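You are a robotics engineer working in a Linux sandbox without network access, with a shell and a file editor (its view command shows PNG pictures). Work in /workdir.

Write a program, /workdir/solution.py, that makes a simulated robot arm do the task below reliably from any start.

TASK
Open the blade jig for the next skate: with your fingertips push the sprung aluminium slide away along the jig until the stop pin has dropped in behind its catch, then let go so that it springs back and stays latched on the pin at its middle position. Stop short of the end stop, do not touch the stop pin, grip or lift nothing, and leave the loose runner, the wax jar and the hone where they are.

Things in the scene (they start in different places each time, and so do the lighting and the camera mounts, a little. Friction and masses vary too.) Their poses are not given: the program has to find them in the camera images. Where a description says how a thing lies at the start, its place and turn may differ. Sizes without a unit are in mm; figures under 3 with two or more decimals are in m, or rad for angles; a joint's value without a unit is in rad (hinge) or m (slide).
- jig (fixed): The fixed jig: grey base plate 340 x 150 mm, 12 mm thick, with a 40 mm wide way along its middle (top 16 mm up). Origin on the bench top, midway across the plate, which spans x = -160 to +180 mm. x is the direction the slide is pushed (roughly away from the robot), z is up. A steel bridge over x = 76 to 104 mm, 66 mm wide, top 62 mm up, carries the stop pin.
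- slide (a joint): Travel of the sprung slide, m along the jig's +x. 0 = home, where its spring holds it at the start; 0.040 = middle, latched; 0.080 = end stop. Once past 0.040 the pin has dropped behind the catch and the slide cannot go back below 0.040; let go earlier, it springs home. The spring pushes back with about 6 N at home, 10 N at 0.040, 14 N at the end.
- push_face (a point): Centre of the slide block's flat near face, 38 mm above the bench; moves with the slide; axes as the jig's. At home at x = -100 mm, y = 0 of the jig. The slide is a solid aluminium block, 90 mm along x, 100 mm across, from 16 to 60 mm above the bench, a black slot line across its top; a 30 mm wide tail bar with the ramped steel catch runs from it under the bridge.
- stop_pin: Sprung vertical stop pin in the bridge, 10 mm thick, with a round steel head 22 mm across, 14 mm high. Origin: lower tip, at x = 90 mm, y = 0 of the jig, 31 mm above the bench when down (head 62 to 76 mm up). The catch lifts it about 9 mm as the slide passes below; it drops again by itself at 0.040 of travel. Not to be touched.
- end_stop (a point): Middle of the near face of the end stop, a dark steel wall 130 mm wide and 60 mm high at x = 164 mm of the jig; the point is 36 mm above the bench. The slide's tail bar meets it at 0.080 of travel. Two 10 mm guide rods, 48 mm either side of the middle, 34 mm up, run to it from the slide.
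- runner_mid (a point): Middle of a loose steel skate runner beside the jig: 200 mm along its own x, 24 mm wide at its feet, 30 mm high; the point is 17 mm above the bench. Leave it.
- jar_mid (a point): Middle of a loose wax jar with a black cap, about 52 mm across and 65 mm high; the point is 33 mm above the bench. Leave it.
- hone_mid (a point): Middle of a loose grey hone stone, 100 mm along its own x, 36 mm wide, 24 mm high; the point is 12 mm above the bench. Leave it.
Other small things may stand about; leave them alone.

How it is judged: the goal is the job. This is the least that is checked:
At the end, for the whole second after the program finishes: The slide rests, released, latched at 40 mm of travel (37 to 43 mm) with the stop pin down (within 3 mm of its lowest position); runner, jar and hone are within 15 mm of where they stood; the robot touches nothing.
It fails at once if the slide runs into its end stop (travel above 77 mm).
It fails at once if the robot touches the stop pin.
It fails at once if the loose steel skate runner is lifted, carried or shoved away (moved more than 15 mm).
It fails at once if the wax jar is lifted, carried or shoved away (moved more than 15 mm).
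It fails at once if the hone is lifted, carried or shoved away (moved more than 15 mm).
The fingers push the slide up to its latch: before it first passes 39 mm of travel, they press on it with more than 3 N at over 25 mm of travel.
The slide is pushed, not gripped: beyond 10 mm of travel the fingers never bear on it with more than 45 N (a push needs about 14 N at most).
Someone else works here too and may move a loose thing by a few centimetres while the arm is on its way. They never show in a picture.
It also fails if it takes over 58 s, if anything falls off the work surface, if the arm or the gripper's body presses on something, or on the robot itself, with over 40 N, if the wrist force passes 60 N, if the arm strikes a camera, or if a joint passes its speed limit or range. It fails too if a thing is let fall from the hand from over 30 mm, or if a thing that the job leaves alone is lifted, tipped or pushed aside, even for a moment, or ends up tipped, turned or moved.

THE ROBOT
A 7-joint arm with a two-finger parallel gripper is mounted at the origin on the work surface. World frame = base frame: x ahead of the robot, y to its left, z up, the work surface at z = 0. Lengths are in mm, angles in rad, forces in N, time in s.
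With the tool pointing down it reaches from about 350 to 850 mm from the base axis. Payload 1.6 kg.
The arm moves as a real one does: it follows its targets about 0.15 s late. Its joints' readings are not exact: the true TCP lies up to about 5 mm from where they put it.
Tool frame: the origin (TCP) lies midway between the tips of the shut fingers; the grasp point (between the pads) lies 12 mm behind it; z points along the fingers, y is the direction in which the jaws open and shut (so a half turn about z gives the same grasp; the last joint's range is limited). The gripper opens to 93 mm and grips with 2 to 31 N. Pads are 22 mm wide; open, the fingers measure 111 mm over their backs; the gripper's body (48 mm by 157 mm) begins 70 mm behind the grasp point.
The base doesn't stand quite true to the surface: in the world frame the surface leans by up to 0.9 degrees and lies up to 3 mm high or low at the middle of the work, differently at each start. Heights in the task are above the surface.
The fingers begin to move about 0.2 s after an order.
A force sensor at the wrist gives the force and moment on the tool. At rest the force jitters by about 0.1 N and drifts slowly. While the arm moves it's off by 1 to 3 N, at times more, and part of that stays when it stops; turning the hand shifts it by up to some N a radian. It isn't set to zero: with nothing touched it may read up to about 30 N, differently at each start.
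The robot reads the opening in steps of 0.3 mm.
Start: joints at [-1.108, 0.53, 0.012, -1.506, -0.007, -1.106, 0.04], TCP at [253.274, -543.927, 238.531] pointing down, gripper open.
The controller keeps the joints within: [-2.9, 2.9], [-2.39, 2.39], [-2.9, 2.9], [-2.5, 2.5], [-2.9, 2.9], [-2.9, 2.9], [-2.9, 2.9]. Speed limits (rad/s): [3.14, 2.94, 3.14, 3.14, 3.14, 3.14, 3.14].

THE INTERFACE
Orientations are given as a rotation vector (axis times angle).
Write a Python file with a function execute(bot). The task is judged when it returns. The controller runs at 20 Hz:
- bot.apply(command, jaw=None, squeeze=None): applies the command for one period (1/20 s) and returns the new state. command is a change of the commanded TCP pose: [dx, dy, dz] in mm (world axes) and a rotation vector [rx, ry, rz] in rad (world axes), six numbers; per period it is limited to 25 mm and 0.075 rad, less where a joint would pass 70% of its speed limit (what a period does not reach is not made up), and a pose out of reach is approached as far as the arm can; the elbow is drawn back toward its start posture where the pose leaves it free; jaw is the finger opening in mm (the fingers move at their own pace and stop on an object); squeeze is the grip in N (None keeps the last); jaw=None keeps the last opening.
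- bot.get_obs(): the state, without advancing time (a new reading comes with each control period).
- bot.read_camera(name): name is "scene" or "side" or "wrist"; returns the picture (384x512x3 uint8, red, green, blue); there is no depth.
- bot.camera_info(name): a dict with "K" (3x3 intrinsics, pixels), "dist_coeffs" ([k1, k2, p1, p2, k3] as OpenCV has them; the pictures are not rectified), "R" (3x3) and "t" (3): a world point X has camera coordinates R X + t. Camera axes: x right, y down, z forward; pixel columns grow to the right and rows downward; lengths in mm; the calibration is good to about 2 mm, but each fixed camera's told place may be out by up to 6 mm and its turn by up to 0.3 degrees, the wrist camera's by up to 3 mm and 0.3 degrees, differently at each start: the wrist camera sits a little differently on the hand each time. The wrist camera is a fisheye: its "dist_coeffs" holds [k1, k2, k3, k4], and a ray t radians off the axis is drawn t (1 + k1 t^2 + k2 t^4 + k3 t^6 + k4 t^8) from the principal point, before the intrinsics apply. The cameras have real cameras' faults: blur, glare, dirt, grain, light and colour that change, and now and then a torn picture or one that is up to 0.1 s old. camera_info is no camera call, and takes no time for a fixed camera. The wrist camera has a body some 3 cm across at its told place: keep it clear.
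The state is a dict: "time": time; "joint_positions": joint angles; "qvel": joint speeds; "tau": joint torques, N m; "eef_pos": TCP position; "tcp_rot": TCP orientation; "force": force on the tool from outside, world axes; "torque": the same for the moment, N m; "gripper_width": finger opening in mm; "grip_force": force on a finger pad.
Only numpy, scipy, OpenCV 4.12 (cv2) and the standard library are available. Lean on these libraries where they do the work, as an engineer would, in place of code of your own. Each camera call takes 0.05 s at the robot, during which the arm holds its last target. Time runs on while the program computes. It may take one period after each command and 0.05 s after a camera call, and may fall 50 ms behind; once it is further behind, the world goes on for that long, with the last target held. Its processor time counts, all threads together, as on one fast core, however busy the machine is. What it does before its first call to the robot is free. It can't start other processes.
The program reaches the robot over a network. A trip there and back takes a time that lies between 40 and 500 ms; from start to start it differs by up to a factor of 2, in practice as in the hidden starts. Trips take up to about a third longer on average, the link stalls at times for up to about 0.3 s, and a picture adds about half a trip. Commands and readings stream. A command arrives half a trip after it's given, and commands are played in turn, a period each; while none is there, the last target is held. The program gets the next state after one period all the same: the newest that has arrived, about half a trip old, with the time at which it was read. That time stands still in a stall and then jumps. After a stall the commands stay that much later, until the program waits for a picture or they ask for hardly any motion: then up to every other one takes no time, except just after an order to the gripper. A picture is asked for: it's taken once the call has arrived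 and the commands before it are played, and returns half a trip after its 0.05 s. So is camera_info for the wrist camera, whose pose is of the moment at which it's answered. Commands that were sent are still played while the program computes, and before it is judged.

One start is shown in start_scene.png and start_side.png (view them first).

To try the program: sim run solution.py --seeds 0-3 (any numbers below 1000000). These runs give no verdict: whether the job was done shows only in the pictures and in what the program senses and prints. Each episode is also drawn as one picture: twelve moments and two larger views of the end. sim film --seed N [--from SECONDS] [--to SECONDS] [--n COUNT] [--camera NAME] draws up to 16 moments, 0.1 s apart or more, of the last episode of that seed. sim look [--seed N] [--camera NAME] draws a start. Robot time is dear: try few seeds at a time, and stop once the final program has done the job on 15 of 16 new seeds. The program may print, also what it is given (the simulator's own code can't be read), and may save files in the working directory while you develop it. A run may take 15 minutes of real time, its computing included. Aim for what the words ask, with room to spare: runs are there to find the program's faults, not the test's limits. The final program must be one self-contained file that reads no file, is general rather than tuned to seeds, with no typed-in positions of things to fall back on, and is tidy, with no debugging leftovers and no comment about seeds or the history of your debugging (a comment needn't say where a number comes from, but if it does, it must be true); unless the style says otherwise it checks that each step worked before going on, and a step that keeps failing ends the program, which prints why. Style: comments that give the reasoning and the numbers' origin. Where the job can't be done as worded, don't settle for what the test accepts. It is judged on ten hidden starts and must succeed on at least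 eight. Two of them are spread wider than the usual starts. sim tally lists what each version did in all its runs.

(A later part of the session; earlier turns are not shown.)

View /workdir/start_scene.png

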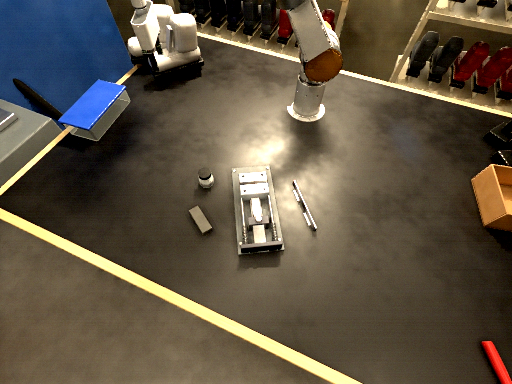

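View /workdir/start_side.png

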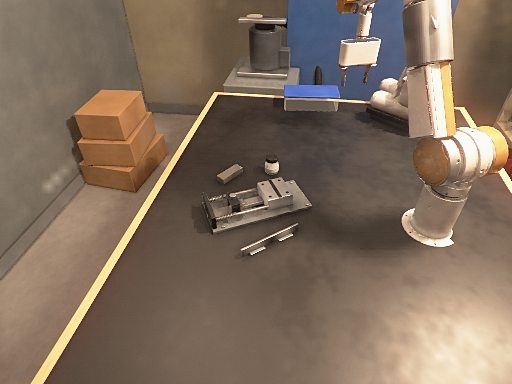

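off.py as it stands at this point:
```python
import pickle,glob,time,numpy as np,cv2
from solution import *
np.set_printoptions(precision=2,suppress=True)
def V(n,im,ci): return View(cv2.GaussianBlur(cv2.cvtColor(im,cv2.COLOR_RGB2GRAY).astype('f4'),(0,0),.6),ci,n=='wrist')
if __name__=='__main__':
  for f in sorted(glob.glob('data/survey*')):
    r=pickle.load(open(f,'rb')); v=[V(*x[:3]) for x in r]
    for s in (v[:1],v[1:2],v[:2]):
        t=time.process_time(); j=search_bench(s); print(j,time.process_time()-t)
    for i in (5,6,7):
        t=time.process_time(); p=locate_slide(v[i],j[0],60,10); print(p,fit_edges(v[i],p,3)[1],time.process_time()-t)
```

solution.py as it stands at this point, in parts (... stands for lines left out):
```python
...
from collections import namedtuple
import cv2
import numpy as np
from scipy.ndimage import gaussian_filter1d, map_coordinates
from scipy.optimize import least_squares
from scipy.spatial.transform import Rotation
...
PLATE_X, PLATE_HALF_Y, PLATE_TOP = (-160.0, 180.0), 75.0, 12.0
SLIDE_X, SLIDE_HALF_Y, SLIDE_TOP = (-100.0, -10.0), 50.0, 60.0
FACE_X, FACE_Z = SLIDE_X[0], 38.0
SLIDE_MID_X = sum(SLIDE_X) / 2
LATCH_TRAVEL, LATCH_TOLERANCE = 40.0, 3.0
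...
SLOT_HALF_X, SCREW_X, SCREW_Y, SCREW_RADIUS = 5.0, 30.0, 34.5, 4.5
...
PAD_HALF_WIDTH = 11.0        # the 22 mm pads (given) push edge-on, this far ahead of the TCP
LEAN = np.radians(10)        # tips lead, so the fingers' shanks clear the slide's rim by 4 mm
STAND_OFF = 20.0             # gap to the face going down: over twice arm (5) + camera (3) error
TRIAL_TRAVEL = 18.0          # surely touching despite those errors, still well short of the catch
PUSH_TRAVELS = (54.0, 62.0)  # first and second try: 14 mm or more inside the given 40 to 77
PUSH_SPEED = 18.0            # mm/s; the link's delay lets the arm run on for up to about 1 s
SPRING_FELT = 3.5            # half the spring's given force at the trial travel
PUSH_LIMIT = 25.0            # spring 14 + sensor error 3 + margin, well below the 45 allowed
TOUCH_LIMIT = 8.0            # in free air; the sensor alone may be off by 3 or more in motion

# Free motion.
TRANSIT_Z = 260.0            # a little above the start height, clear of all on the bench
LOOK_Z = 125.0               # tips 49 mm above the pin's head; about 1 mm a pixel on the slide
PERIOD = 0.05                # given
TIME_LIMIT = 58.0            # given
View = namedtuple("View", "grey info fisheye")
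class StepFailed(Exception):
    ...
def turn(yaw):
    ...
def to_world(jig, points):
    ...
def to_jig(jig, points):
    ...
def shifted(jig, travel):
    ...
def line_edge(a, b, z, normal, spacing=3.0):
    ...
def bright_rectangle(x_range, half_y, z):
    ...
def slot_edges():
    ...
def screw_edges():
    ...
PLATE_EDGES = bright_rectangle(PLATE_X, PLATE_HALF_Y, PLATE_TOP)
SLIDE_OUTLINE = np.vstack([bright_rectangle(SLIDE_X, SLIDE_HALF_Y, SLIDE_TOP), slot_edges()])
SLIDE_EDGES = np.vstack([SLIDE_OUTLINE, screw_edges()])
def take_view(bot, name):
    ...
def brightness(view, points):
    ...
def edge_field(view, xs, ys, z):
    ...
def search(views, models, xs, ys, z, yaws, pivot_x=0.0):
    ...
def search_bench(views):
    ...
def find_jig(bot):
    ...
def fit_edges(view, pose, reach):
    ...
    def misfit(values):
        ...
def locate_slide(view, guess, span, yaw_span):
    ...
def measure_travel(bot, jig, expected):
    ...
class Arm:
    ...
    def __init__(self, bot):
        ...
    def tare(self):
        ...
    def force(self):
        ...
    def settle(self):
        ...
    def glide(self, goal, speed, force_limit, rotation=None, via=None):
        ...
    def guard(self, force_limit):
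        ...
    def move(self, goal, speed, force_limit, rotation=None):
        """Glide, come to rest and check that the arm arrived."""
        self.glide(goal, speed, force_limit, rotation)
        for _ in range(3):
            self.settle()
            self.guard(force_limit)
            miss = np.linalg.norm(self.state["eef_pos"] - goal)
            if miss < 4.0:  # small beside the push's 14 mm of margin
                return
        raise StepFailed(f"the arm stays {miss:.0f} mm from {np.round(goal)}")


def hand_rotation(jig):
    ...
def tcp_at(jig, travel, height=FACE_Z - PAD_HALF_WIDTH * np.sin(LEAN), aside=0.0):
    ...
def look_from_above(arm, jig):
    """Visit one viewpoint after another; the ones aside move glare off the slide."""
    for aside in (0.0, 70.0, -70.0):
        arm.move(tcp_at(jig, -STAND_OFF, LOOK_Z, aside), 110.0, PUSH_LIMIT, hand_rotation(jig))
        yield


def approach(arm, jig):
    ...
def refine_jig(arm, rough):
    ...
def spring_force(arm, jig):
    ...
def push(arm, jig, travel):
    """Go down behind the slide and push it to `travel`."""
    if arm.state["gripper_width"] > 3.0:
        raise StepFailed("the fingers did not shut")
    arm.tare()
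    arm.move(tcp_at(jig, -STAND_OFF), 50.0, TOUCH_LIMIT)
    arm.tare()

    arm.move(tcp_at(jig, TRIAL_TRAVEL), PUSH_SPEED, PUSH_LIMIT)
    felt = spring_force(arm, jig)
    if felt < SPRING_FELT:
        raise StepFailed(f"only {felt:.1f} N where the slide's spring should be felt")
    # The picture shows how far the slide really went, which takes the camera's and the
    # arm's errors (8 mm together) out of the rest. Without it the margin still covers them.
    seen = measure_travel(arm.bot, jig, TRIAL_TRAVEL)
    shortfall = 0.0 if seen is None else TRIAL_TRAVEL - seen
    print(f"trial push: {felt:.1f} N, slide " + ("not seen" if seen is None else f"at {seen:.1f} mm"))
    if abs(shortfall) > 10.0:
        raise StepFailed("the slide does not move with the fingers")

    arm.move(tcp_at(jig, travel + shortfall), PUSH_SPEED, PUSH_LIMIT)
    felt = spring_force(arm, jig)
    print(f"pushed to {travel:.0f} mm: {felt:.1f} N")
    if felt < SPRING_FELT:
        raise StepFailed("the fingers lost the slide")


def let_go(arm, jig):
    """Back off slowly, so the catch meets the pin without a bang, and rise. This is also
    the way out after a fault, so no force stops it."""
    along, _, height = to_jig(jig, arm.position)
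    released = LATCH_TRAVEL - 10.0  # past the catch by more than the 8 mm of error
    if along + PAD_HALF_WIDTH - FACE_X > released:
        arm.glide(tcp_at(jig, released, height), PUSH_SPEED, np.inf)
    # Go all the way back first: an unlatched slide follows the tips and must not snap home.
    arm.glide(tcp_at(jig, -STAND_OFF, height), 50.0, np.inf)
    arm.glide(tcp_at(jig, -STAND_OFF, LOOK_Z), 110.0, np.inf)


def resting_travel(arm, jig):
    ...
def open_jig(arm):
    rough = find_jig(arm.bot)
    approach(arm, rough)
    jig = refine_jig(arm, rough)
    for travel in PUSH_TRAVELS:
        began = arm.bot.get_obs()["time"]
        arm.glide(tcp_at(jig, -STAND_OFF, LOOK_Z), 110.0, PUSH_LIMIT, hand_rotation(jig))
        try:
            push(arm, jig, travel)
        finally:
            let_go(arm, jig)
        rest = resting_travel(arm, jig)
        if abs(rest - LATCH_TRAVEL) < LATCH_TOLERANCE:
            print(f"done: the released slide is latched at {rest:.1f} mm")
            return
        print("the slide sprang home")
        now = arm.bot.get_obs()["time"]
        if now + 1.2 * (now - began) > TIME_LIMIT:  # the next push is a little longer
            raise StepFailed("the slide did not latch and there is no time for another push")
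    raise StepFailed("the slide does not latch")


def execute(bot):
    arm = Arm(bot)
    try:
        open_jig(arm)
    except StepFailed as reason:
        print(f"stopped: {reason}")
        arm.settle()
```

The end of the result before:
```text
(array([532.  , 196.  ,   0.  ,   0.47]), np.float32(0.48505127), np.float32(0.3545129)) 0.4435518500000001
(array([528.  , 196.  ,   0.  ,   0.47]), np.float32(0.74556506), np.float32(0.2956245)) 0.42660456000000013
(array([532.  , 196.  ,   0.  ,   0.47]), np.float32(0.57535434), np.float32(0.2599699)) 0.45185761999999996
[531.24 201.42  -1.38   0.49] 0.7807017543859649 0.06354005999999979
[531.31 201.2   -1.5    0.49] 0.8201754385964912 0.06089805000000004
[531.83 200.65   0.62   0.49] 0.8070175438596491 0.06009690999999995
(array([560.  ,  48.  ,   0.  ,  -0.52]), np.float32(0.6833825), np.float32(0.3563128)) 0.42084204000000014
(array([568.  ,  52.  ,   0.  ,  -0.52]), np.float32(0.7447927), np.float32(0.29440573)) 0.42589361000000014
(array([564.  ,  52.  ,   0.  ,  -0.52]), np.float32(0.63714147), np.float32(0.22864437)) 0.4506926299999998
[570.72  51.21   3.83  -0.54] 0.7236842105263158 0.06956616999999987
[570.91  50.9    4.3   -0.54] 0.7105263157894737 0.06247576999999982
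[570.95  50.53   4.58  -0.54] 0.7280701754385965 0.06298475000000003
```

```bash
cd /workdir; for s in $(seq 8 31); do for c in scene side; do p=$(sim look --seed $s --camera $c | cut -d' ' -f2); cp $p data/look_${s}_$c.png; done; done
for s in $(seq 0 7); do cp pics/look_$((2*s+1)).png data/look_${s}_scene.png; cp pics/look_$((2*s+2)).png data/look_${s}_side.png; done
cat > off2.py <<'E'
from off import *
r=pickle.load(open(sorted(glob.glob('data/survey*'))[0],'rb'))
T=[]
for s in range(32):
    out=[]
    for k,n in enumerate(('scene','side')):
        im=cv2.imread(f'data/look_{s}_{n}.png'); ci=r[k][2]
        j,a,b=search_bench([V(n,im[...,::-1].copy(),ci)]); out.append(f'{j} {a:.2f} {b:.2f}')
        P=to_world(j,np.vstack([PLATE_EDGES,SLIDE_OUTLINE])[::3,:3])@ci['R'].T+ci['t']
        for u in cv2.projectPoints(P,np.zeros(3),np.zeros(3),ci['K'],ci['dist_coeffs'])[0][:,0]: cv2.circle(im,tuple(np.rint(u).astype(int)),1,(0,0,255),-1)
        T.append(im[110:310,150:400])
    print(s,*out)
cv2.imwrite('m.png',np.vstack([np.hstack(T[i:i+8]) for i in range(0,64,8)]))
E
python3 off2.py
cat > tail.txt <<'E'

_execute=execute
def execute(bot):
    import pickle
    class P:
        log=[];pics=[]
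        def apply(s,c,**k):
            o=bot.apply(c,**k); s.log.append(o); return o
        def get_obs(s): return bot.get_obs()
        def read_camera(s,n):
            s.im=bot.read_camera(n); return s.im
        im=None
        def camera_info(s,n):
            ci=bot.camera_info(n)
            if s.im is not None: s.pics.append((n,s.im,ci,bot.get_obs())); s.im=None
            return ci
    p=P(); _execute(p)
    f='data/run_%d.pkl'%(int(p.pics[0][1].sum())%1000000); print(f)
    pickle.dump((p.log,p.pics),open(f,'wb'))
E
cat solution.py tail.txt > dev.py; sim run dev.py --seeds 0-2
```

View /workdir/m.png

```text
0 [576.    52.     0.    -0.58] 0.61 0.28 [568.    68.     0.    -0.58] 0.75 0.28
1 [532.   196.     0.     0.47] 0.53 0.35 [528.   196.     0.     0.47] 0.75 0.27
2 [552.    12.     0.    -0.52] 0.61 0.39 [556.     8.     0.    -0.47] 0.69 0.30
3 [ 484.   -168.      0.      0.05] 0.72 0.29 [ 504. -152.    0.    0.] 0.60 0.28
4 [636.    -4.     0.    -0.47] 0.54 0.35 [640.    40.     0.    -0.47] 0.64 0.28
5 [512.   124.     0.    -0.31] 0.63 0.27 [512.   136.     0.    -0.21] 0.68 0.31
6 [552.   -12.     0.    -0.16] 0.42 0.30 [584.    28.     0.    -0.21] 0.69 0.29
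7 [532.    28.     0.    -0.31] 0.77 0.30 [552.    -8.     0.    -0.31] 0.59 0.29
8 [564.   120.     0.     0.26] 0.44 0.32 [536.   116.     0.     0.31] 0.71 0.31
9 [ 528.   -156.      0.      0.26] 0.69 0.29 [ 528.   -144.      0.      0.26] 0.61 0.32
10 [560.    28.     0.    -0.47] 0.71 0.28 [572.    48.     0.    -0.42] 0.70 0.25
11 [584.   112.     0.    -0.58] 0.66 0.37 [584.   112.     0.    -0.52] 0.65 0.32
12 [516.   196.     0.    -0.47] 0.70 0.33 [484.   160.     0.    -0.37] 0.61 0.34
13 [632.    52.     0.    -0.26] 0.54 0.36 [616.    68.     0.    -0.31] 0.74 0.35
14 [548.   -40.     0.     0.37] 0.65 0.26 [564.   -12.     0.     0.31] 0.62 0.28
15 [544.   168.     0.    -0.52] 0.86 0.36 [536.   176.     0.    -0.58] 0.60 0.36
16 [532.   108.     0.    -0.21] 0.66 0.35 [552.    92.     0.    -0.16] 0.62 0.36
17 [ 556.   -168.      0.     -0.16] 0.62 0.33 [ 532.  -172.     0.    -0.1] 0.61 0.26
18 [548.   112.     0.    -0.52] 0.61 0.41 [532.   108.     0.    -0.47] 0.67 0.33
19 [560.   168.     0.    -0.52] 0.70 0.33 [568.   176.     0.    -0.52] 0.61 0.44
20 [524.   -64.     0.     0.05] 0.44 0.38 [552.   -76.     0.     0.05] 0.61 0.26
21 [564.    16.     0.    -0.42] 0.78 0.30 [572.    52.     0.    -0.47] 0.65 0.31
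22 [564.   16.    0.    0.1] 0.43 0.27 [552.     4.     0.     0.16] 0.64 0.34
23 [532.   144.     0.    -0.52] 0.69 0.31 [508.   100.     0.    -0.42] 0.66 0.29
24 [556.   -24.     0.    -0.05] 0.72 0.36 [560.   -48.     0.     0.05] 0.60 0.27
25 [ 536.   -148.      0.     -0.26] 0.62 0.27 [ 520.   -176.      0.     -0.16] 0.65 0.33
26 [ 560.   -144.      0.      0.21] 0.71 0.30 [ 544.   -156.      0.      0.16] 0.59 0.35
27 [612.     0.     0.    -0.26] 0.40 0.28 [596.   -36.     0.    -0.21] 0.57 0.32
28 [528.    36.     0.    -0.58] 0.79 0.31 [516.    32.     0.    -0.58] 0.74 0.30
29 [560.   -16.     0.    -0.31] 0.60 0.40 [540.   -44.     0.    -0.26] 0.60 0.32
30 [556.   -16.     0.     0.05] 0.54 0.35 [524.   -28.     0.     0.05] 0.53 0.40
31 [ 672.   -220.      0.      1.26] 0.31 0.30 [612.   -72.     0.    -0.05] 0.58 0.28
seed 0: ran (23.25 s, 0.63 s of it while the program computed)
  peaks (forces smoothed over 0.04 s; joint_speed as a share of its limit): {'wrist_N': 16.09, 'joint_speed': 0.2}
  printed:
    jig near (564, 52), turned -30 deg (match 0.66, next best 0.22)
    jig at [570.6  50.2   2.5], turned -31.1 deg
    trial push: 8.8 N, slide at 13.0 mm
    pushed to 54 mm: 11.6 N
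    done: the released slide is latched at 40.4 mm
    data/run_657028.pkl
seed 1: ran (17.12 s, 0.65 s of it while the program computed)
  peaks (forces smoothed over 0.04 s; joint_speed as a share of its limit): {'wrist_N': 12.17, 'joint_speed': 0.18}
  printed:
    jig near (532, 196), turned 27 deg (match 0.58, next best 0.25)
    jig at [530.8 197.4  -1.4], turned 27.8 deg
    stopped: the arm stays 4 mm from [449. 154.  35.]
    data/run_823506.pkl
seed 2: ran (22.32 s, 0.64 s of it while the program computed)
  peaks (forces smoothed over 0.04 s; joint_speed as a share of its limit): {'wrist_N': 16.55, 'joint_speed': 0.2}
  printed:
    jig near (568, -4), turned -24 deg (match 0.64, next best 0.22)
    jig at [563.5 -14.9  -2.2], turned -26.4 deg
    trial push: 8.3 N, slide at 11.9 mm
    stopped: the arm stays 4 mm from [518.   8.  34.]
    data/run_138825.pkl
seed 0 drawn, picture: /workdir/pics/film_5_0.png
seed 1 drawn, picture: /workdir/pics/film_5_1.png
seed 2 drawn, picture: /workdir/pics/film_5_2.png
3 run
```

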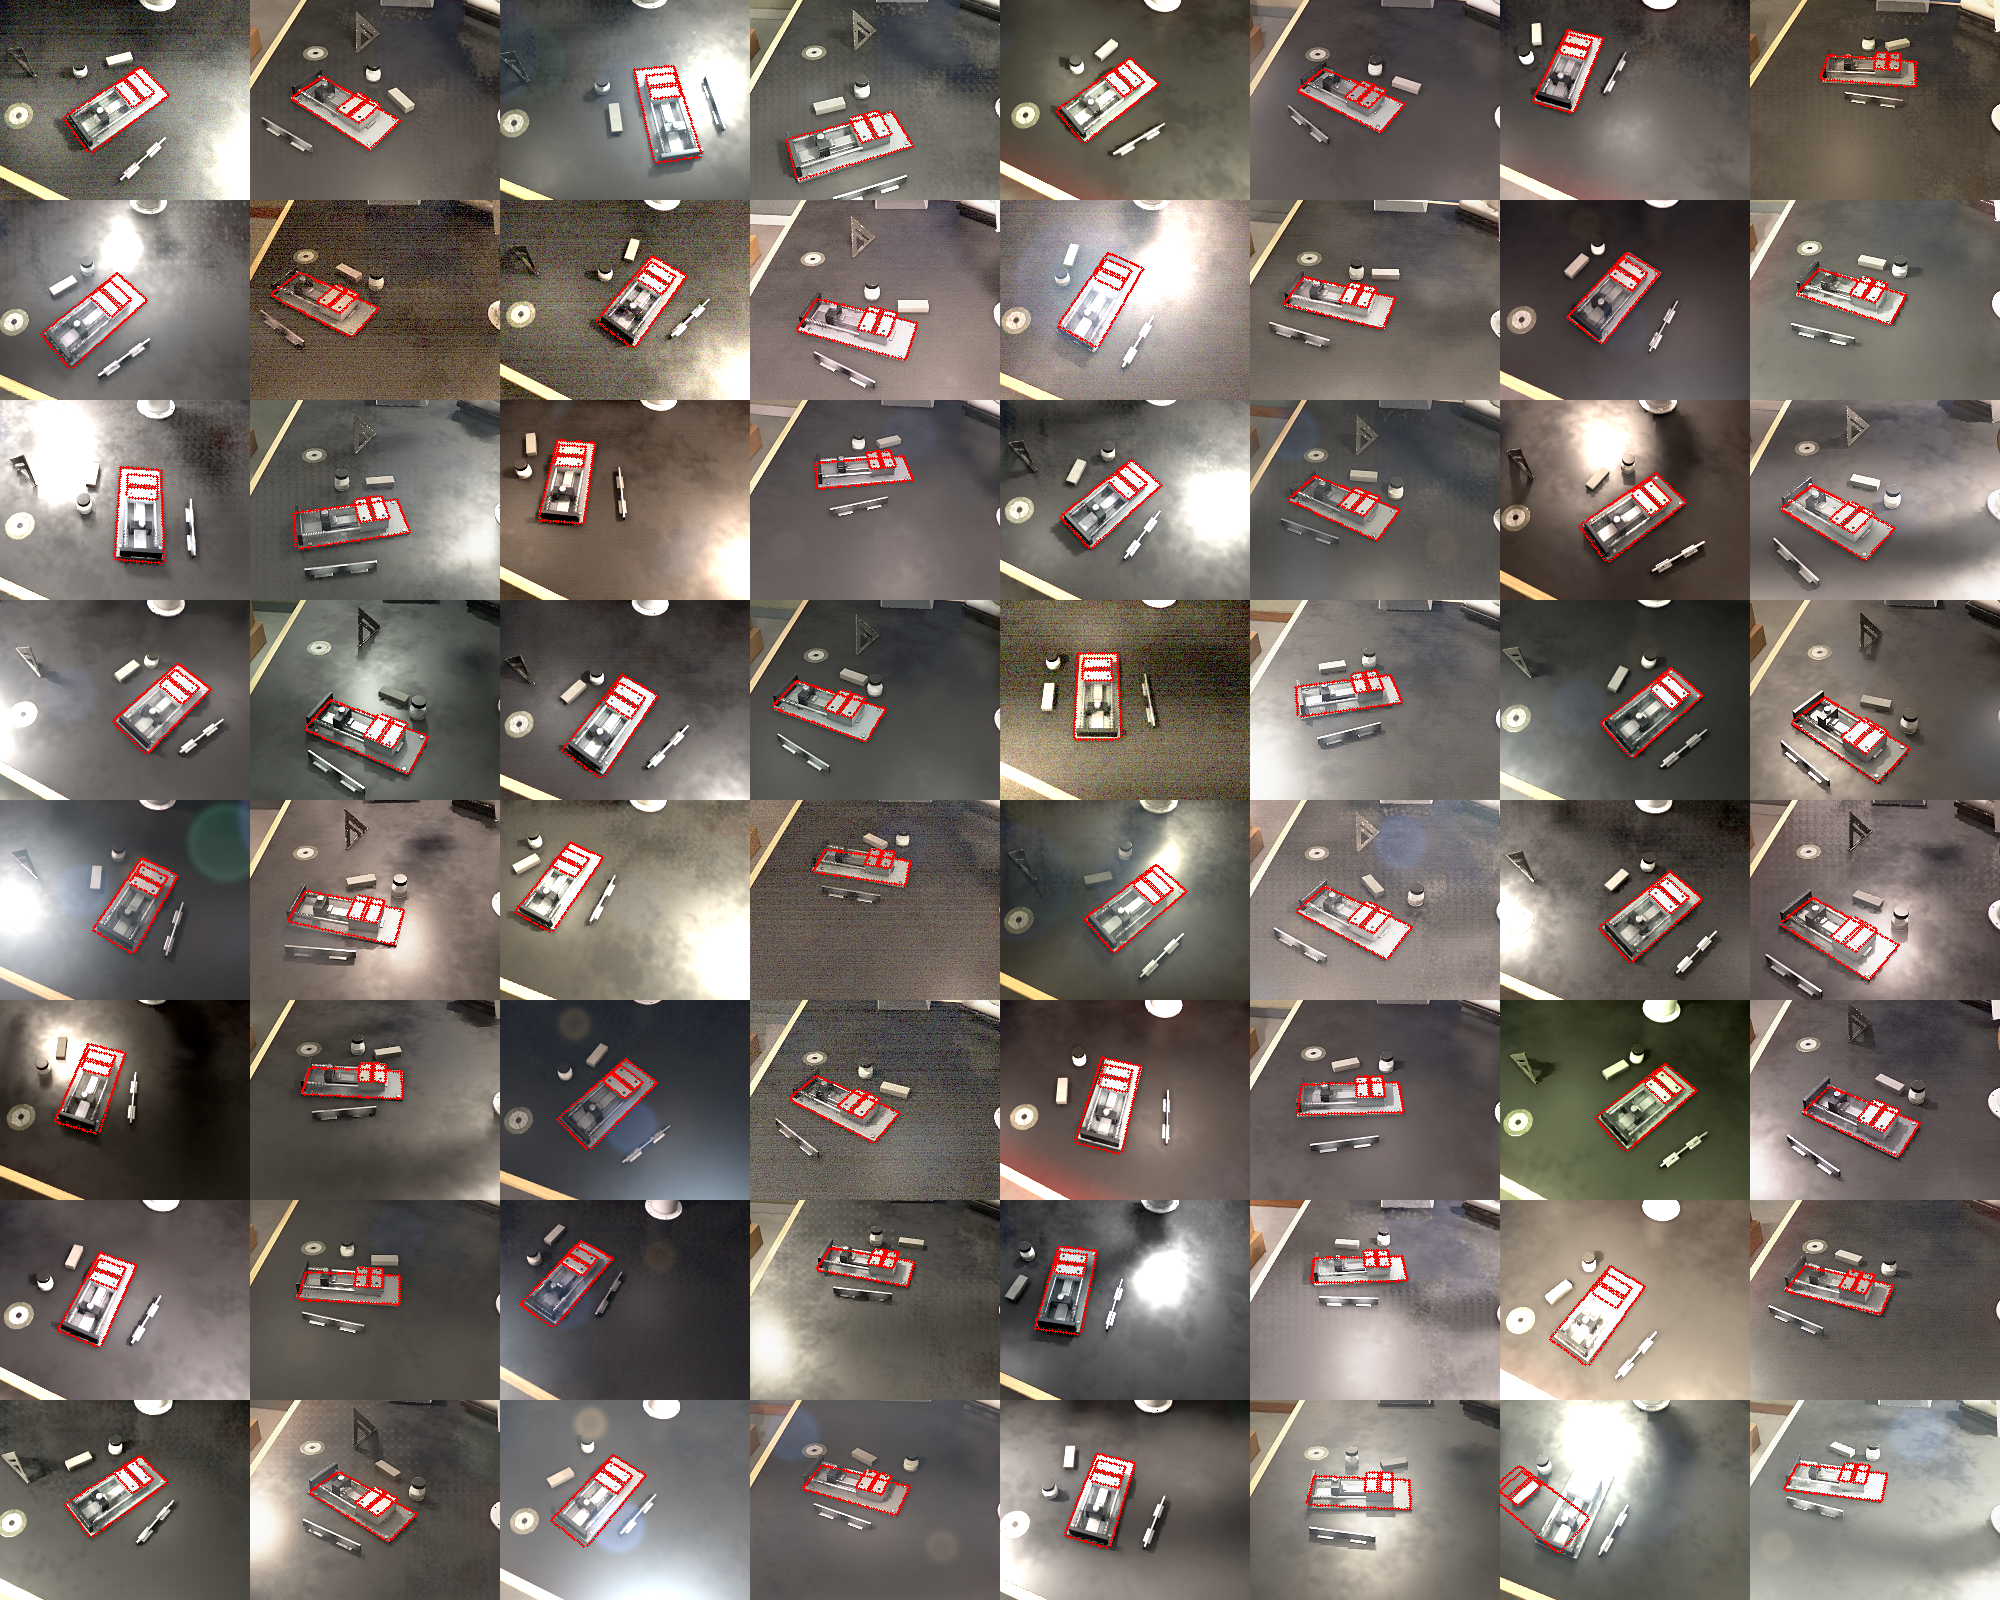

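```bash
cd /workdir; cat > lg.py <<'E'
from off import *
import sys
T=[]
for f,jig in (('657028',[570.6,50.2,2.5,-31.1]),('138825',[563.5,-14.9,-2.2,-26.4])):
    jig=np.array(jig);jig[3]*=np.pi/180
    log,pics=pickle.load(open(f'data/run_{f}.pkl','rb'))
    f0=log[100]['force']
    for o in log[100::5]:
        print('%.2f'%o['time'],to_jig(jig,o['eef_pos'])+[111,0,0],turn(-jig[3]).apply(o['force']-f0),np.degrees((turn(-jig[3])*Rotation.from_rotvec(o['tcp_rot'])).as_euler('xyz'))[1:],o['gripper_width'].__round__(1),o['joint_positions'][[3,5]])
    T.append(np.hstack([p[1][...,::-1] for p in (pics[2],pics[4],pics[-1])]))
cv2.imwrite('m.png',np.vstack(T))
E
python3 lg.py
```

View /workdir/m.png

View /workdir/pics/film_5_0.png

```text
7.81 [-26.54  -4.48 122.56] [0. 0. 0.] [-10.01   1.09] 0.6 [-2.12 -0.49]
8.07 [-26.54  -4.46 122.56] [-0.15  0.05  0.05] [-10.01   1.1 ] 0.6 [-2.12 -0.49]
8.31 [-23.52  -2.47 123.76] [-0.01 -0.57  0.22] [-10.02   0.59] 0.6 [-2.11 -0.5 ]
8.54 [-20.09  -0.01 124.72] [ 0.25 -0.05  0.15] [-10.03   0.06] 0.6 [-2.09 -0.51]
8.81 [-19.66   0.48 120.25] [ 0.29  0.06 -0.11] [-10.05   0.  ] 0.6 [-2.09 -0.49]
9.06 [-19.89   0.17 107.31] [-0.36 -1.15  0.31] [-10.02   0.01] 0.6 [-2.1  -0.46]
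9.32 [-20.05  -0.04  88.63] [ 0.26 -0.11 -0.02] [-9.99  0.01] 0.6 [-2.11 -0.41]
9.57 [-20.11  -0.12  69.01] [ 0.58 -0.36  0.23] [-9.99  0.02] 0.6 [-2.12 -0.36]
9.82 [-20.12  -0.09  52.57] [ 0.47 -0.04 -0.04] [-9.99  0.02] 0.6 [-2.12 -0.31]
10.32 [-20.4   -0.62  36.27] [ 0.38 -0.18  0.16] [-9.97  0.01] 0.6 [-2.12 -0.27]
10.57 [-20.29  -0.28  36.36] [ 0.29 -0.31  0.2 ] [-10.     0.01] 0.6 [-2.12 -0.27]
10.82 [-20.     0.03  36.2 ] [ 0.31 -0.33  0.29] [-10.02   0.01] 0.6 [-2.12 -0.27]
11.07 [-19.61  -0.04  36.17] [ 0.28 -0.05  0.11] [-10.01   0.02] 0.6 [-2.12 -0.28]
11.32 [-17.48   0.46  36.16] [-0.17 -0.72  0.02] [-10.01   0.1 ] 0.6 [-2.11 -0.28]
11.57 [-12.49   0.07  36.15] [-0.26 -0.1   0.  ] [-10.01   0.04] 0.6 [-2.1  -0.28]
11.81 [-6.35 -0.21 36.19] [ 0.11 -0.36  0.2 ] [-10.02  -0.  ] 0.6 [-2.09 -0.29]
12.06 [ 0.87 -0.51 36.28] [ 0.03  0.08 -0.4 ] [-10.04  -0.04] 0.6 [-2.08 -0.3 ]
12.32 [ 5.41 -0.54 35.87] [-7.44  0.53  5.49] [-9.82  0.05] 0.6 [-2.06 -0.31]
12.56 [10.77 -0.49 35.84] [-7.79  0.78  6.55] [-9.81  0.05] 0.6 [-2.05 -0.31]
13.05 [14.9  -0.42 35.56] [-8.29 -0.57  8.02] [-9.71  0.09] 0.6 [-2.04 -0.32]
13.30 [15.09 -0.44 35.57] [-8.46 -0.05  7.61] [-9.71  0.08] 0.6 [-2.04 -0.32]
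14.17 [15.56 -0.44 35.58] [-8.82  0.48  7.46] [-9.72  0.03] 0.6 [-2.04 -0.32]
14.41 [15.86 -0.43 35.57] [-8.82  0.17  7.69] [-9.71  0.04] 0.6 [-2.04 -0.32]
14.67 [17.68 -0.4  35.55] [-9.49 -0.81  8.86] [-9.68  0.12] 0.6 [-2.03 -0.32]
14.89 [21.8  -0.41 35.6 ] [-10.11   0.36   7.17] [-9.7  0.1] 0.6 [-2.03 -0.33]
15.17 [28.57 -0.36 35.6 ] [-10.75   0.68   7.44] [-9.7  0.1] 0.6 [-2.01 -0.34]
15.42 [35.41 -0.3  35.58] [-10.74   0.33   8.69] [-9.69  0.09] 0.6 [-2.   -0.34]
15.66 [42.45 -0.27 35.6 ] [-10.01   1.98   7.24] [-9.71  0.08] 0.6 [-1.99 -0.35]
15.91 [47.86 -0.2  35.57] [-11.55   1.44   8.85] [-9.66  0.09] 0.6 [-1.98 -0.36]
16.15 [52.27 -0.17 35.57] [-11.62   1.13   9.31] [-9.65  0.09] 0.6 [-1.97 -0.36]
16.67 [55.05 -0.12 35.54] [-11.65   0.01  10.81] [-9.62  0.11] 0.6 [-1.96 -0.37]
16.91 [55.12 -0.12 35.53] [-11.54   0.05  11.19] [-9.61  0.1 ] 0.6 [-1.96 -0.37]
17.17 [55.43 -0.13 35.54] [-11.69   0.82  11.03] [-9.62  0.06] 0.6 [-1.96 -0.37]
17.42 [54.71 -0.1  35.59] [-10.46  -0.27   8.19] [-9.63  0.02] 0.6 [-1.96 -0.37]
17.67 [50.78 -0.15 35.18] [-10.25  -0.26   8.83] [-9.65  0.05] 0.6 [-1.97 -0.36]
17.92 [44.53 -0.2  35.2 ] [-9.09  0.62  7.97] [-9.67  0.05] 0.6 [-1.98 -0.35]
18.17 [40.73  0.08 35.77] [ 0.55 -0.04 -0.13] [-10.01  -0.01] 0.6 [-1.99 -0.34]
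18.42 [34.17 -0.01 36.1 ] [-0.07 -0.44  0.45] [-10.     0.01] 0.6 [-2.   -0.34]
18.66 [30.69  0.   36.16] [ 0.24 -0.08 -0.01] [-10.01   0.02] 0.6 [-2.01 -0.33]
18.91 [27.89 -0.07 36.09] [ 0.98 -0.11  0.05] [-10.02  -0.03] 0.6 [-2.01 -0.33]
19.14 [14.9  -0.15 36.13] [ 0.17 -0.72  0.34] [-10.    -0.01] 0.6 [-2.03 -0.32]
19.40 [-5.44  0.06 36.23] [ 0.25 -0.59 -1.03] [-10.     0.05] 0.6 [-2.07 -0.3 ]
19.63 [-17.86   0.06  36.21] [-0.42  0.38  0.35] [-10.     0.06] 0.6 [-2.09 -0.29]
19.90 [-20.99  -1.75  44.12] [-0.69 -1.35 -0.29] [-9.83 -0.05] 0.6 [-2.09 -0.31]
20.15 [-19.93  -0.32  81.69] [ 0.93 -1.01  0.74] [-10.01  -0.08] 0.6 [-2.07 -0.4 ]
20.41 [-19.46   0.54 118.88] [0.04 0.19 0.57] [-10.15  -0.1 ] 0.6 [-2.04 -0.49]
20.93 [-20.22  -0.05 124.41] [ 0.14 -0.08 -0.08] [-9.98  0.05] 0.6 [-2.04 -0.51]
21.18 [-19.89   0.06 124.99] [ 0.19 -0.13  0.22] [-10.02   0.01] 0.6 [-2.04 -0.51]
7.30 [-20.31   3.03 126.2 ] [0. 0. 0.] [-10.01   1.17] 0.6 [-2.18 -0.43]
7.55 [-20.02   0.23 124.66] [-0.14  0.09 -0.44] [-10.01   0.03] 0.6 [-2.17 -0.42]
7.80 [-19.08   0.9  119.2 ] [-0.47  0.01 -0.24] [-10.11  -0.05] 0.6 [-2.17 -0.4 ]
8.06 [-19.81   0.25 104.55] [-0.42  0.28  0.39] [-10.01  -0.04] 0.6 [-2.18 -0.36]
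8.30 [-20.05   0.05  86.95] [-0.53  0.33 -0.52] [-9.98 -0.03] 0.6 [-2.19 -0.31]
8.55 [-20.05   0.06  67.8 ] [ 0.27  0.54 -1.01] [-9.98 -0.03] 0.6 [-2.2  -0.26]
8.80 [-20.12  -0.    50.71] [ 0.42 -0.17 -0.16] [-9.97 -0.03] 0.6 [-2.2  -0.21]
9.23 [-20.4  -0.3  36.5] [-0.05 -0.02 -0.82] [-9.96 -0.04] 0.6 [-2.21 -0.18]
9.47 [-20.4   -0.18  36.37] [ 0.04 -0.13 -0.6 ] [-10.    -0.04] 0.6 [-2.21 -0.18]
9.73 [-19.97   0.08  36.23] [-0.12 -0.34 -0.51] [-10.02  -0.04] 0.6 [-2.2  -0.18]
9.97 [-19.82   0.07  36.17] [-0.04 -0.35 -0.4 ] [-10.01  -0.03] 0.6 [-2.2  -0.18]
10.23 [-17.86   0.62  36.17] [-0.23 -0.48 -0.55] [-10.01   0.05] 0.6 [-2.19 -0.18]
10.48 [-13.15   0.25  36.16] [-0.46 -0.2  -0.88] [-10.01  -0.  ] 0.6 [-2.18 -0.19]
10.73 [-6.69 -0.33 36.26] [-0.13  0.22 -0.7 ] [-10.03  -0.07] 0.6 [-2.17 -0.2 ]
10.98 [ 0.18 -0.17 36.21] [ 0.08  0.15 -0.62] [-10.02  -0.06] 0.6 [-2.15 -0.21]
11.22 [ 4.2  -0.28 35.7 ] [-7.21  1.26  6.07] [-9.75  0.02] 0.6 [-2.14 -0.22]
11.47 [ 9.92 -0.23 35.71] [-7.89  1.26  6.25] [-9.74  0.02] 0.6 [-2.13 -0.23]
11.96 [14.4  -0.19 35.41] [-8.7   0.53  7.96] [-9.62  0.05] 0.6 [-2.11 -0.24]
12.19 [14.66 -0.2  35.42] [-8.58  1.06  7.33] [-9.62  0.04] 0.6 [-2.11 -0.24]
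12.90 [15.1  -0.21 35.43] [-8.47  1.8   6.8 ] [-9.64 -0.01] 0.6 [-2.11 -0.24]
13.15 [15.43 -0.2  35.43] [-8.59  1.5   7.31] [-9.63  0.  ] 0.6 [-2.11 -0.24]
13.40 [17.28 -0.16 35.41] [-9.44  0.31  8.52] [-9.58  0.07] 0.6 [-2.1  -0.25]
13.65 [21.99 -0.17 35.46] [-10.     2.33   7.56] [-9.6   0.05] 0.6 [-2.09 -0.25]
13.89 [27.86 -0.11 35.47] [-10.39   2.23   7.69] [-9.6   0.06] 0.6 [-2.08 -0.26]
14.16 [35.31 -0.05 35.47] [-10.18   2.6    9.3 ] [-9.59  0.05] 0.6 [-2.06 -0.27]
14.40 [42.54  0.03 35.55] [-8.03  1.6   5.35] [-9.65  0.03] 0.6 [-2.05 -0.28]
14.65 [48.1   0.06 35.47] [-11.8    2.82  10.09] [-9.57  0.05] 0.6 [-2.03 -0.29]
14.90 [52.77  0.11 35.48] [-11.86   2.4   10.22] [-9.56  0.05] 0.6 [-2.02 -0.3 ]
15.32 [55.85  0.16 35.46] [-12.22   1.79  11.16] [-9.54  0.06] 0.6 [-2.02 -0.3 ]
15.57 [55.79  0.16 35.34] [-11.52   1.12   9.73] [-9.52  0.07] 0.6 [-2.01 -0.3 ]
16.00 [55.82  0.13 35.26] [-12.32   2.    10.25] [-9.5   0.03] 0.6 [-2.01 -0.3 ]
16.43 [56.05  0.12 35.27] [-12.11   2.63  10.11] [-9.51  0.01] 0.6 [-2.01 -0.3 ]
16.68 [56.05  0.13 35.27] [-12.16   2.59   9.92] [-9.51  0.01] 0.6 [-2.01 -0.3 ]
16.79 [56.05  0.12 35.27] [-12.06   2.66  10.06] [-9.51  0.01] 0.6 [-2.01 -0.3 ]
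17.16 [56.04  0.13 35.28] [-11.72   2.51   9.55] [-9.51  0.01] 0.6 [-2.01 -0.3 ]
17.43 [54.92  0.12 35.15] [-10.73   1.72   8.65] [-9.55 -0.01] 0.6 [-2.02 -0.3 ]
17.68 [50.15  0.05 34.97] [-9.86  1.24  7.6 ] [-9.55  0.02] 0.6 [-2.03 -0.3 ]
17.93 [43.66 -0.01 34.96] [-9.15  0.96  6.8 ] [-9.56  0.02] 0.6 [-2.04 -0.29]
18.18 [40.74  0.13 35.86] [ 0.82  0.12 -0.36] [-10.03  -0.06] 0.6 [-2.05 -0.27]
18.43 [33.93  0.11 36.17] [-0.24  0.42 -0.12] [-10.01  -0.03] 0.6 [-2.07 -0.26]
18.69 [30.55  0.09 36.16] [ 0.17  0.01 -0.29] [-10.01  -0.03] 0.6 [-2.07 -0.26]
18.94 [27.38  0.01 36.08] [-0.04  0.63 -0.72] [-10.02  -0.06] 0.6 [-2.08 -0.25]
19.18 [14.46 -0.01 36.15] [-0.34  0.31 -0.89] [-10.    -0.05] 0.6 [-2.11 -0.24]
19.43 [-4.3   0.15 36.23] [-0.23 -0.01 -1.78] [-10.    -0.01] 0.6 [-2.14 -0.21]
19.68 [-17.75   0.16  36.21] [-0.16 -0.32 -0.75] [-9.99  0.  ] 0.6 [-2.17 -0.2 ]
19.92 [-21.12  -0.99  40.72] [-1.17 -0.   -1.8 ] [-9.81 -0.1 ] 0.6 [-2.17 -0.21]
20.18 [-20.08  -0.33  77.26] [-0.07  0.98 -0.58] [-9.99 -0.12] 0.6 [-2.15 -0.3 ]
20.71 [-20.18   0.01 124.72] [ 0.11  0.45 -0.87] [-10.01  -0.06] 0.6 [-2.12 -0.44]
```

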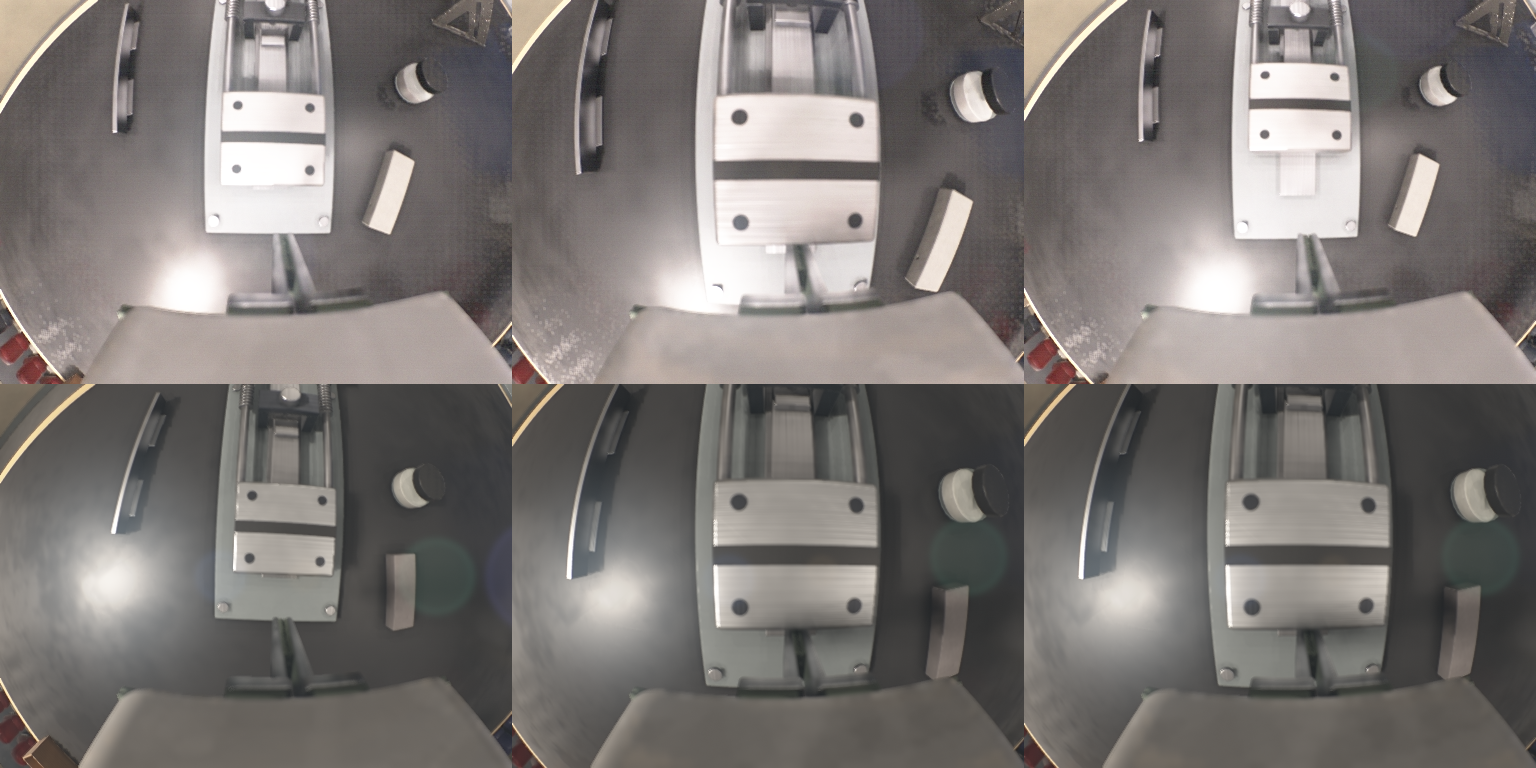

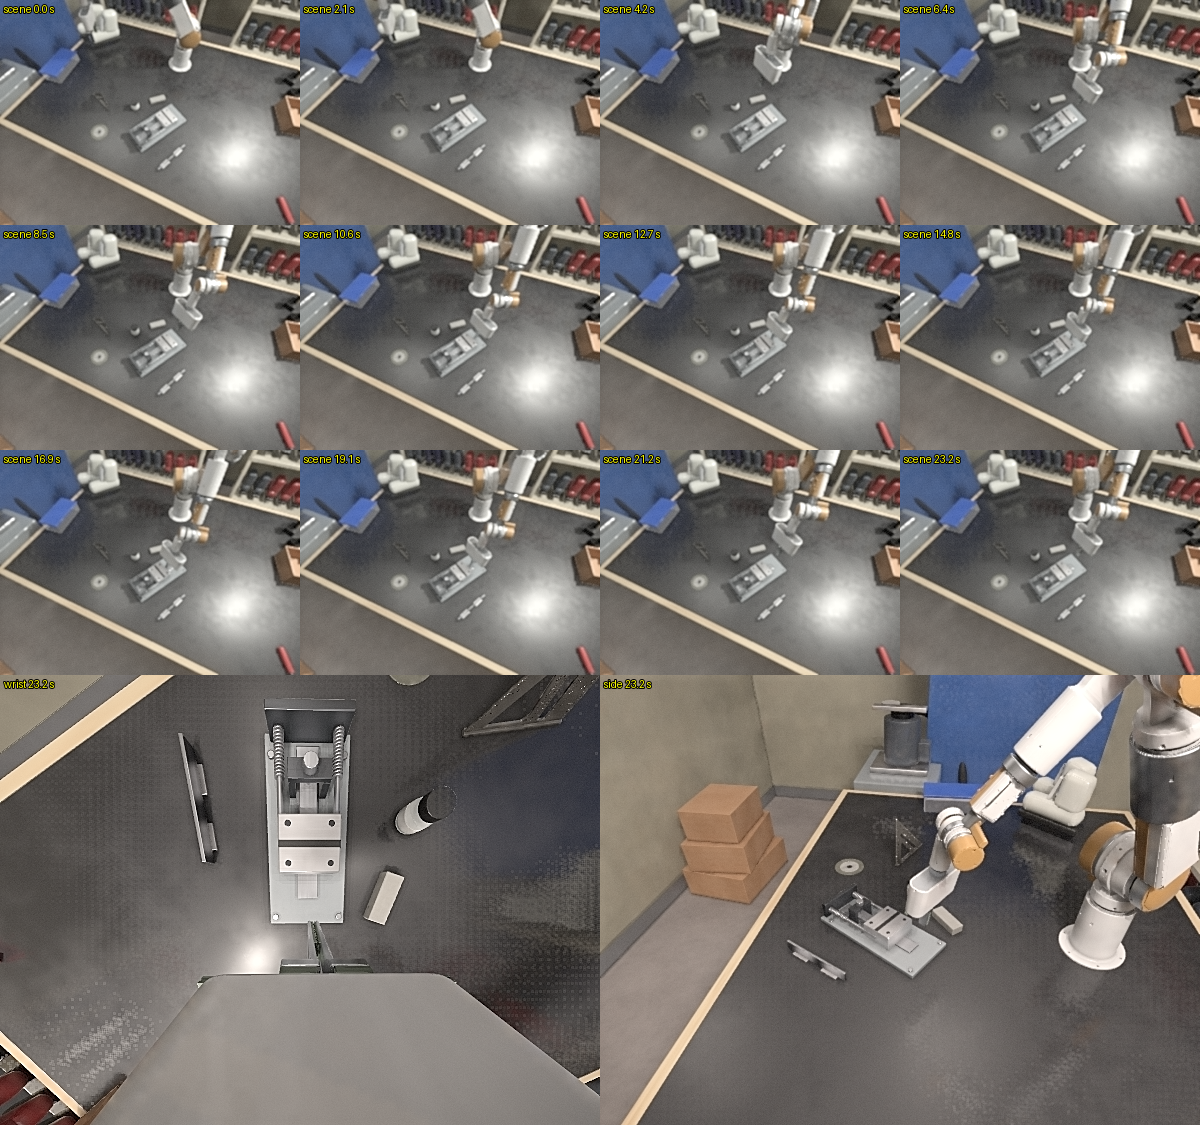

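```bash
cd /workdir; python3 - <<'E'
s=open('solution.py').read()
def rep(a,b):
    global s
    assert s.count(a)==1,a
    s=s.replace(a,b)
rep('''PUSH_LIMIT = 25.0            # spring 14 + sensor error 3 + margin, well below the 45 allowed
''','''PUSH_LIMIT = 28.0            # spring and tip friction measure about 17 together; 45 is allowed
ARM_GIVE = 0.4               # mm/N that the arm yields under the push (measured)
''')
rep('''            if miss < 4.0:  # small beside the push's 14 mm of margin
''','''            # 4 mm beyond what the load explains is small beside the push's 14 mm of margin.
            if miss < 4.0 + ARM_GIVE * np.linalg.norm(self.force()):
''')
rep('''    for aside in (0.0, 70.0, -70.0):
''','''    for aside in (0.0, 70.0, -70.0):
        if arm.bot.get_obs()["time"] > TIME_LIMIT - 7.0:  # a move and two views on the slowest link
            raise StepFailed("no time left to look at the slide")
''')
rep('''    shortfall = 0.0 if seen is None else TRIAL_TRAVEL - seen
''','''    shortfall = ARM_GIVE * felt if seen is None else TRIAL_TRAVEL - seen
''')
rep('if abs(shortfall) > 10.0:','if abs(shortfall - ARM_GIVE * felt) > 10.0:')
rep('''        finally:
            let_go(arm, jig)
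        rest = resting_travel(arm, jig)
''','''        except StepFailed as reason:
            print(f"push broken off: {reason}")
        let_go(arm, jig)
        rest = resting_travel(arm, jig)
        # Only the dropped pin can hold the released slide there against 10 N of spring.
''')
rep('print("the slide sprang home")','print("the slide is at home, not latched")')
open('solution.py','w').write(s)
E
cat solution.py tail.txt > dev.py; for s in 1 3 12 31; do sim run dev.py --seeds $s; done
```

```text
seed 1: ran (21.87 s, 0.65 s of it while the program computed)
  peaks (forces smoothed over 0.04 s; joint_speed as a share of its limit): {'wrist_N': 15.78, 'joint_speed': 0.18}
  printed:
    jig near (532, 196), turned 27 deg (match 0.58, next best 0.25)
    jig at [530.8 197.4  -1.4], turned 27.8 deg
    trial push: 8.5 N, slide at 11.8 mm
    pushed to 54 mm: 11.5 N
    done: the released slide is latched at 41.1 mm
    data/run_823506.pkl
seed 1 drawn, picture: /workdir/pics/film_6_1.png
1 run
seed 3: ran (20.73 s, 0.61 s of it while the program computed)
  peaks (forces smoothed over 0.04 s; joint_speed as a share of its limit): {'wrist_N': 17.25, 'joint_speed': 0.18}
  printed:
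    jig near (500, -192), turned 6 deg (match 0.63, next best 0.21)
    jig at [ 500.  -201.2   -5.3], turned 4.6 deg
    trial push: 9.0 N, slide at 13.1 mm
    pushed to 54 mm: 11.4 N
    done: the released slide is latched at 40.7 mm
    data/run_803026.pkl
seed 3 drawn, picture: /workdir/pics/film_7_3.png
1 run
seed 12: ran (23.76 s, 0.61 s of it while the program computed)
  peaks (forces smoothed over 0.04 s; joint_speed as a share of its limit): {'wrist_N': 16.44, 'joint_speed': 0.21}
  printed:
    jig near (492, 176), turned -21 deg (match 0.64, next best 0.26)
    jig at [489.8 176.2  -0.5], turned -20.9 deg
    trial push: 9.5 N, slide at 15.9 mm
    pushed to 54 mm: 11.6 N
    done: the released slide is latched at 40.7 mm
    data/run_519137.pkl
seed 12 drawn, picture: /workdir/pics/film_8_12.png
1 run
seed 31: ran (20.72 s, 0.68 s of it while the program computed)
  peaks (forces smoothed over 0.04 s; joint_speed as a share of its limit): {'wrist_N': 15.75, 'joint_speed': 0.16}
  printed:
    jig near (604, -104), turned 0 deg (match 0.49, next best 0.25)
    jig at [ 612.6 -103.4    1.5], turned -2.3 deg
    trial push: 8.7 N, slide at 13.8 mm
    pushed to 54 mm: 11.5 N
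    done: the released slide is latched at 40.2 mm
    data/run_560788.pkl
seed 31 drawn, picture: /workdir/pics/film_9_31.png
1 run
```

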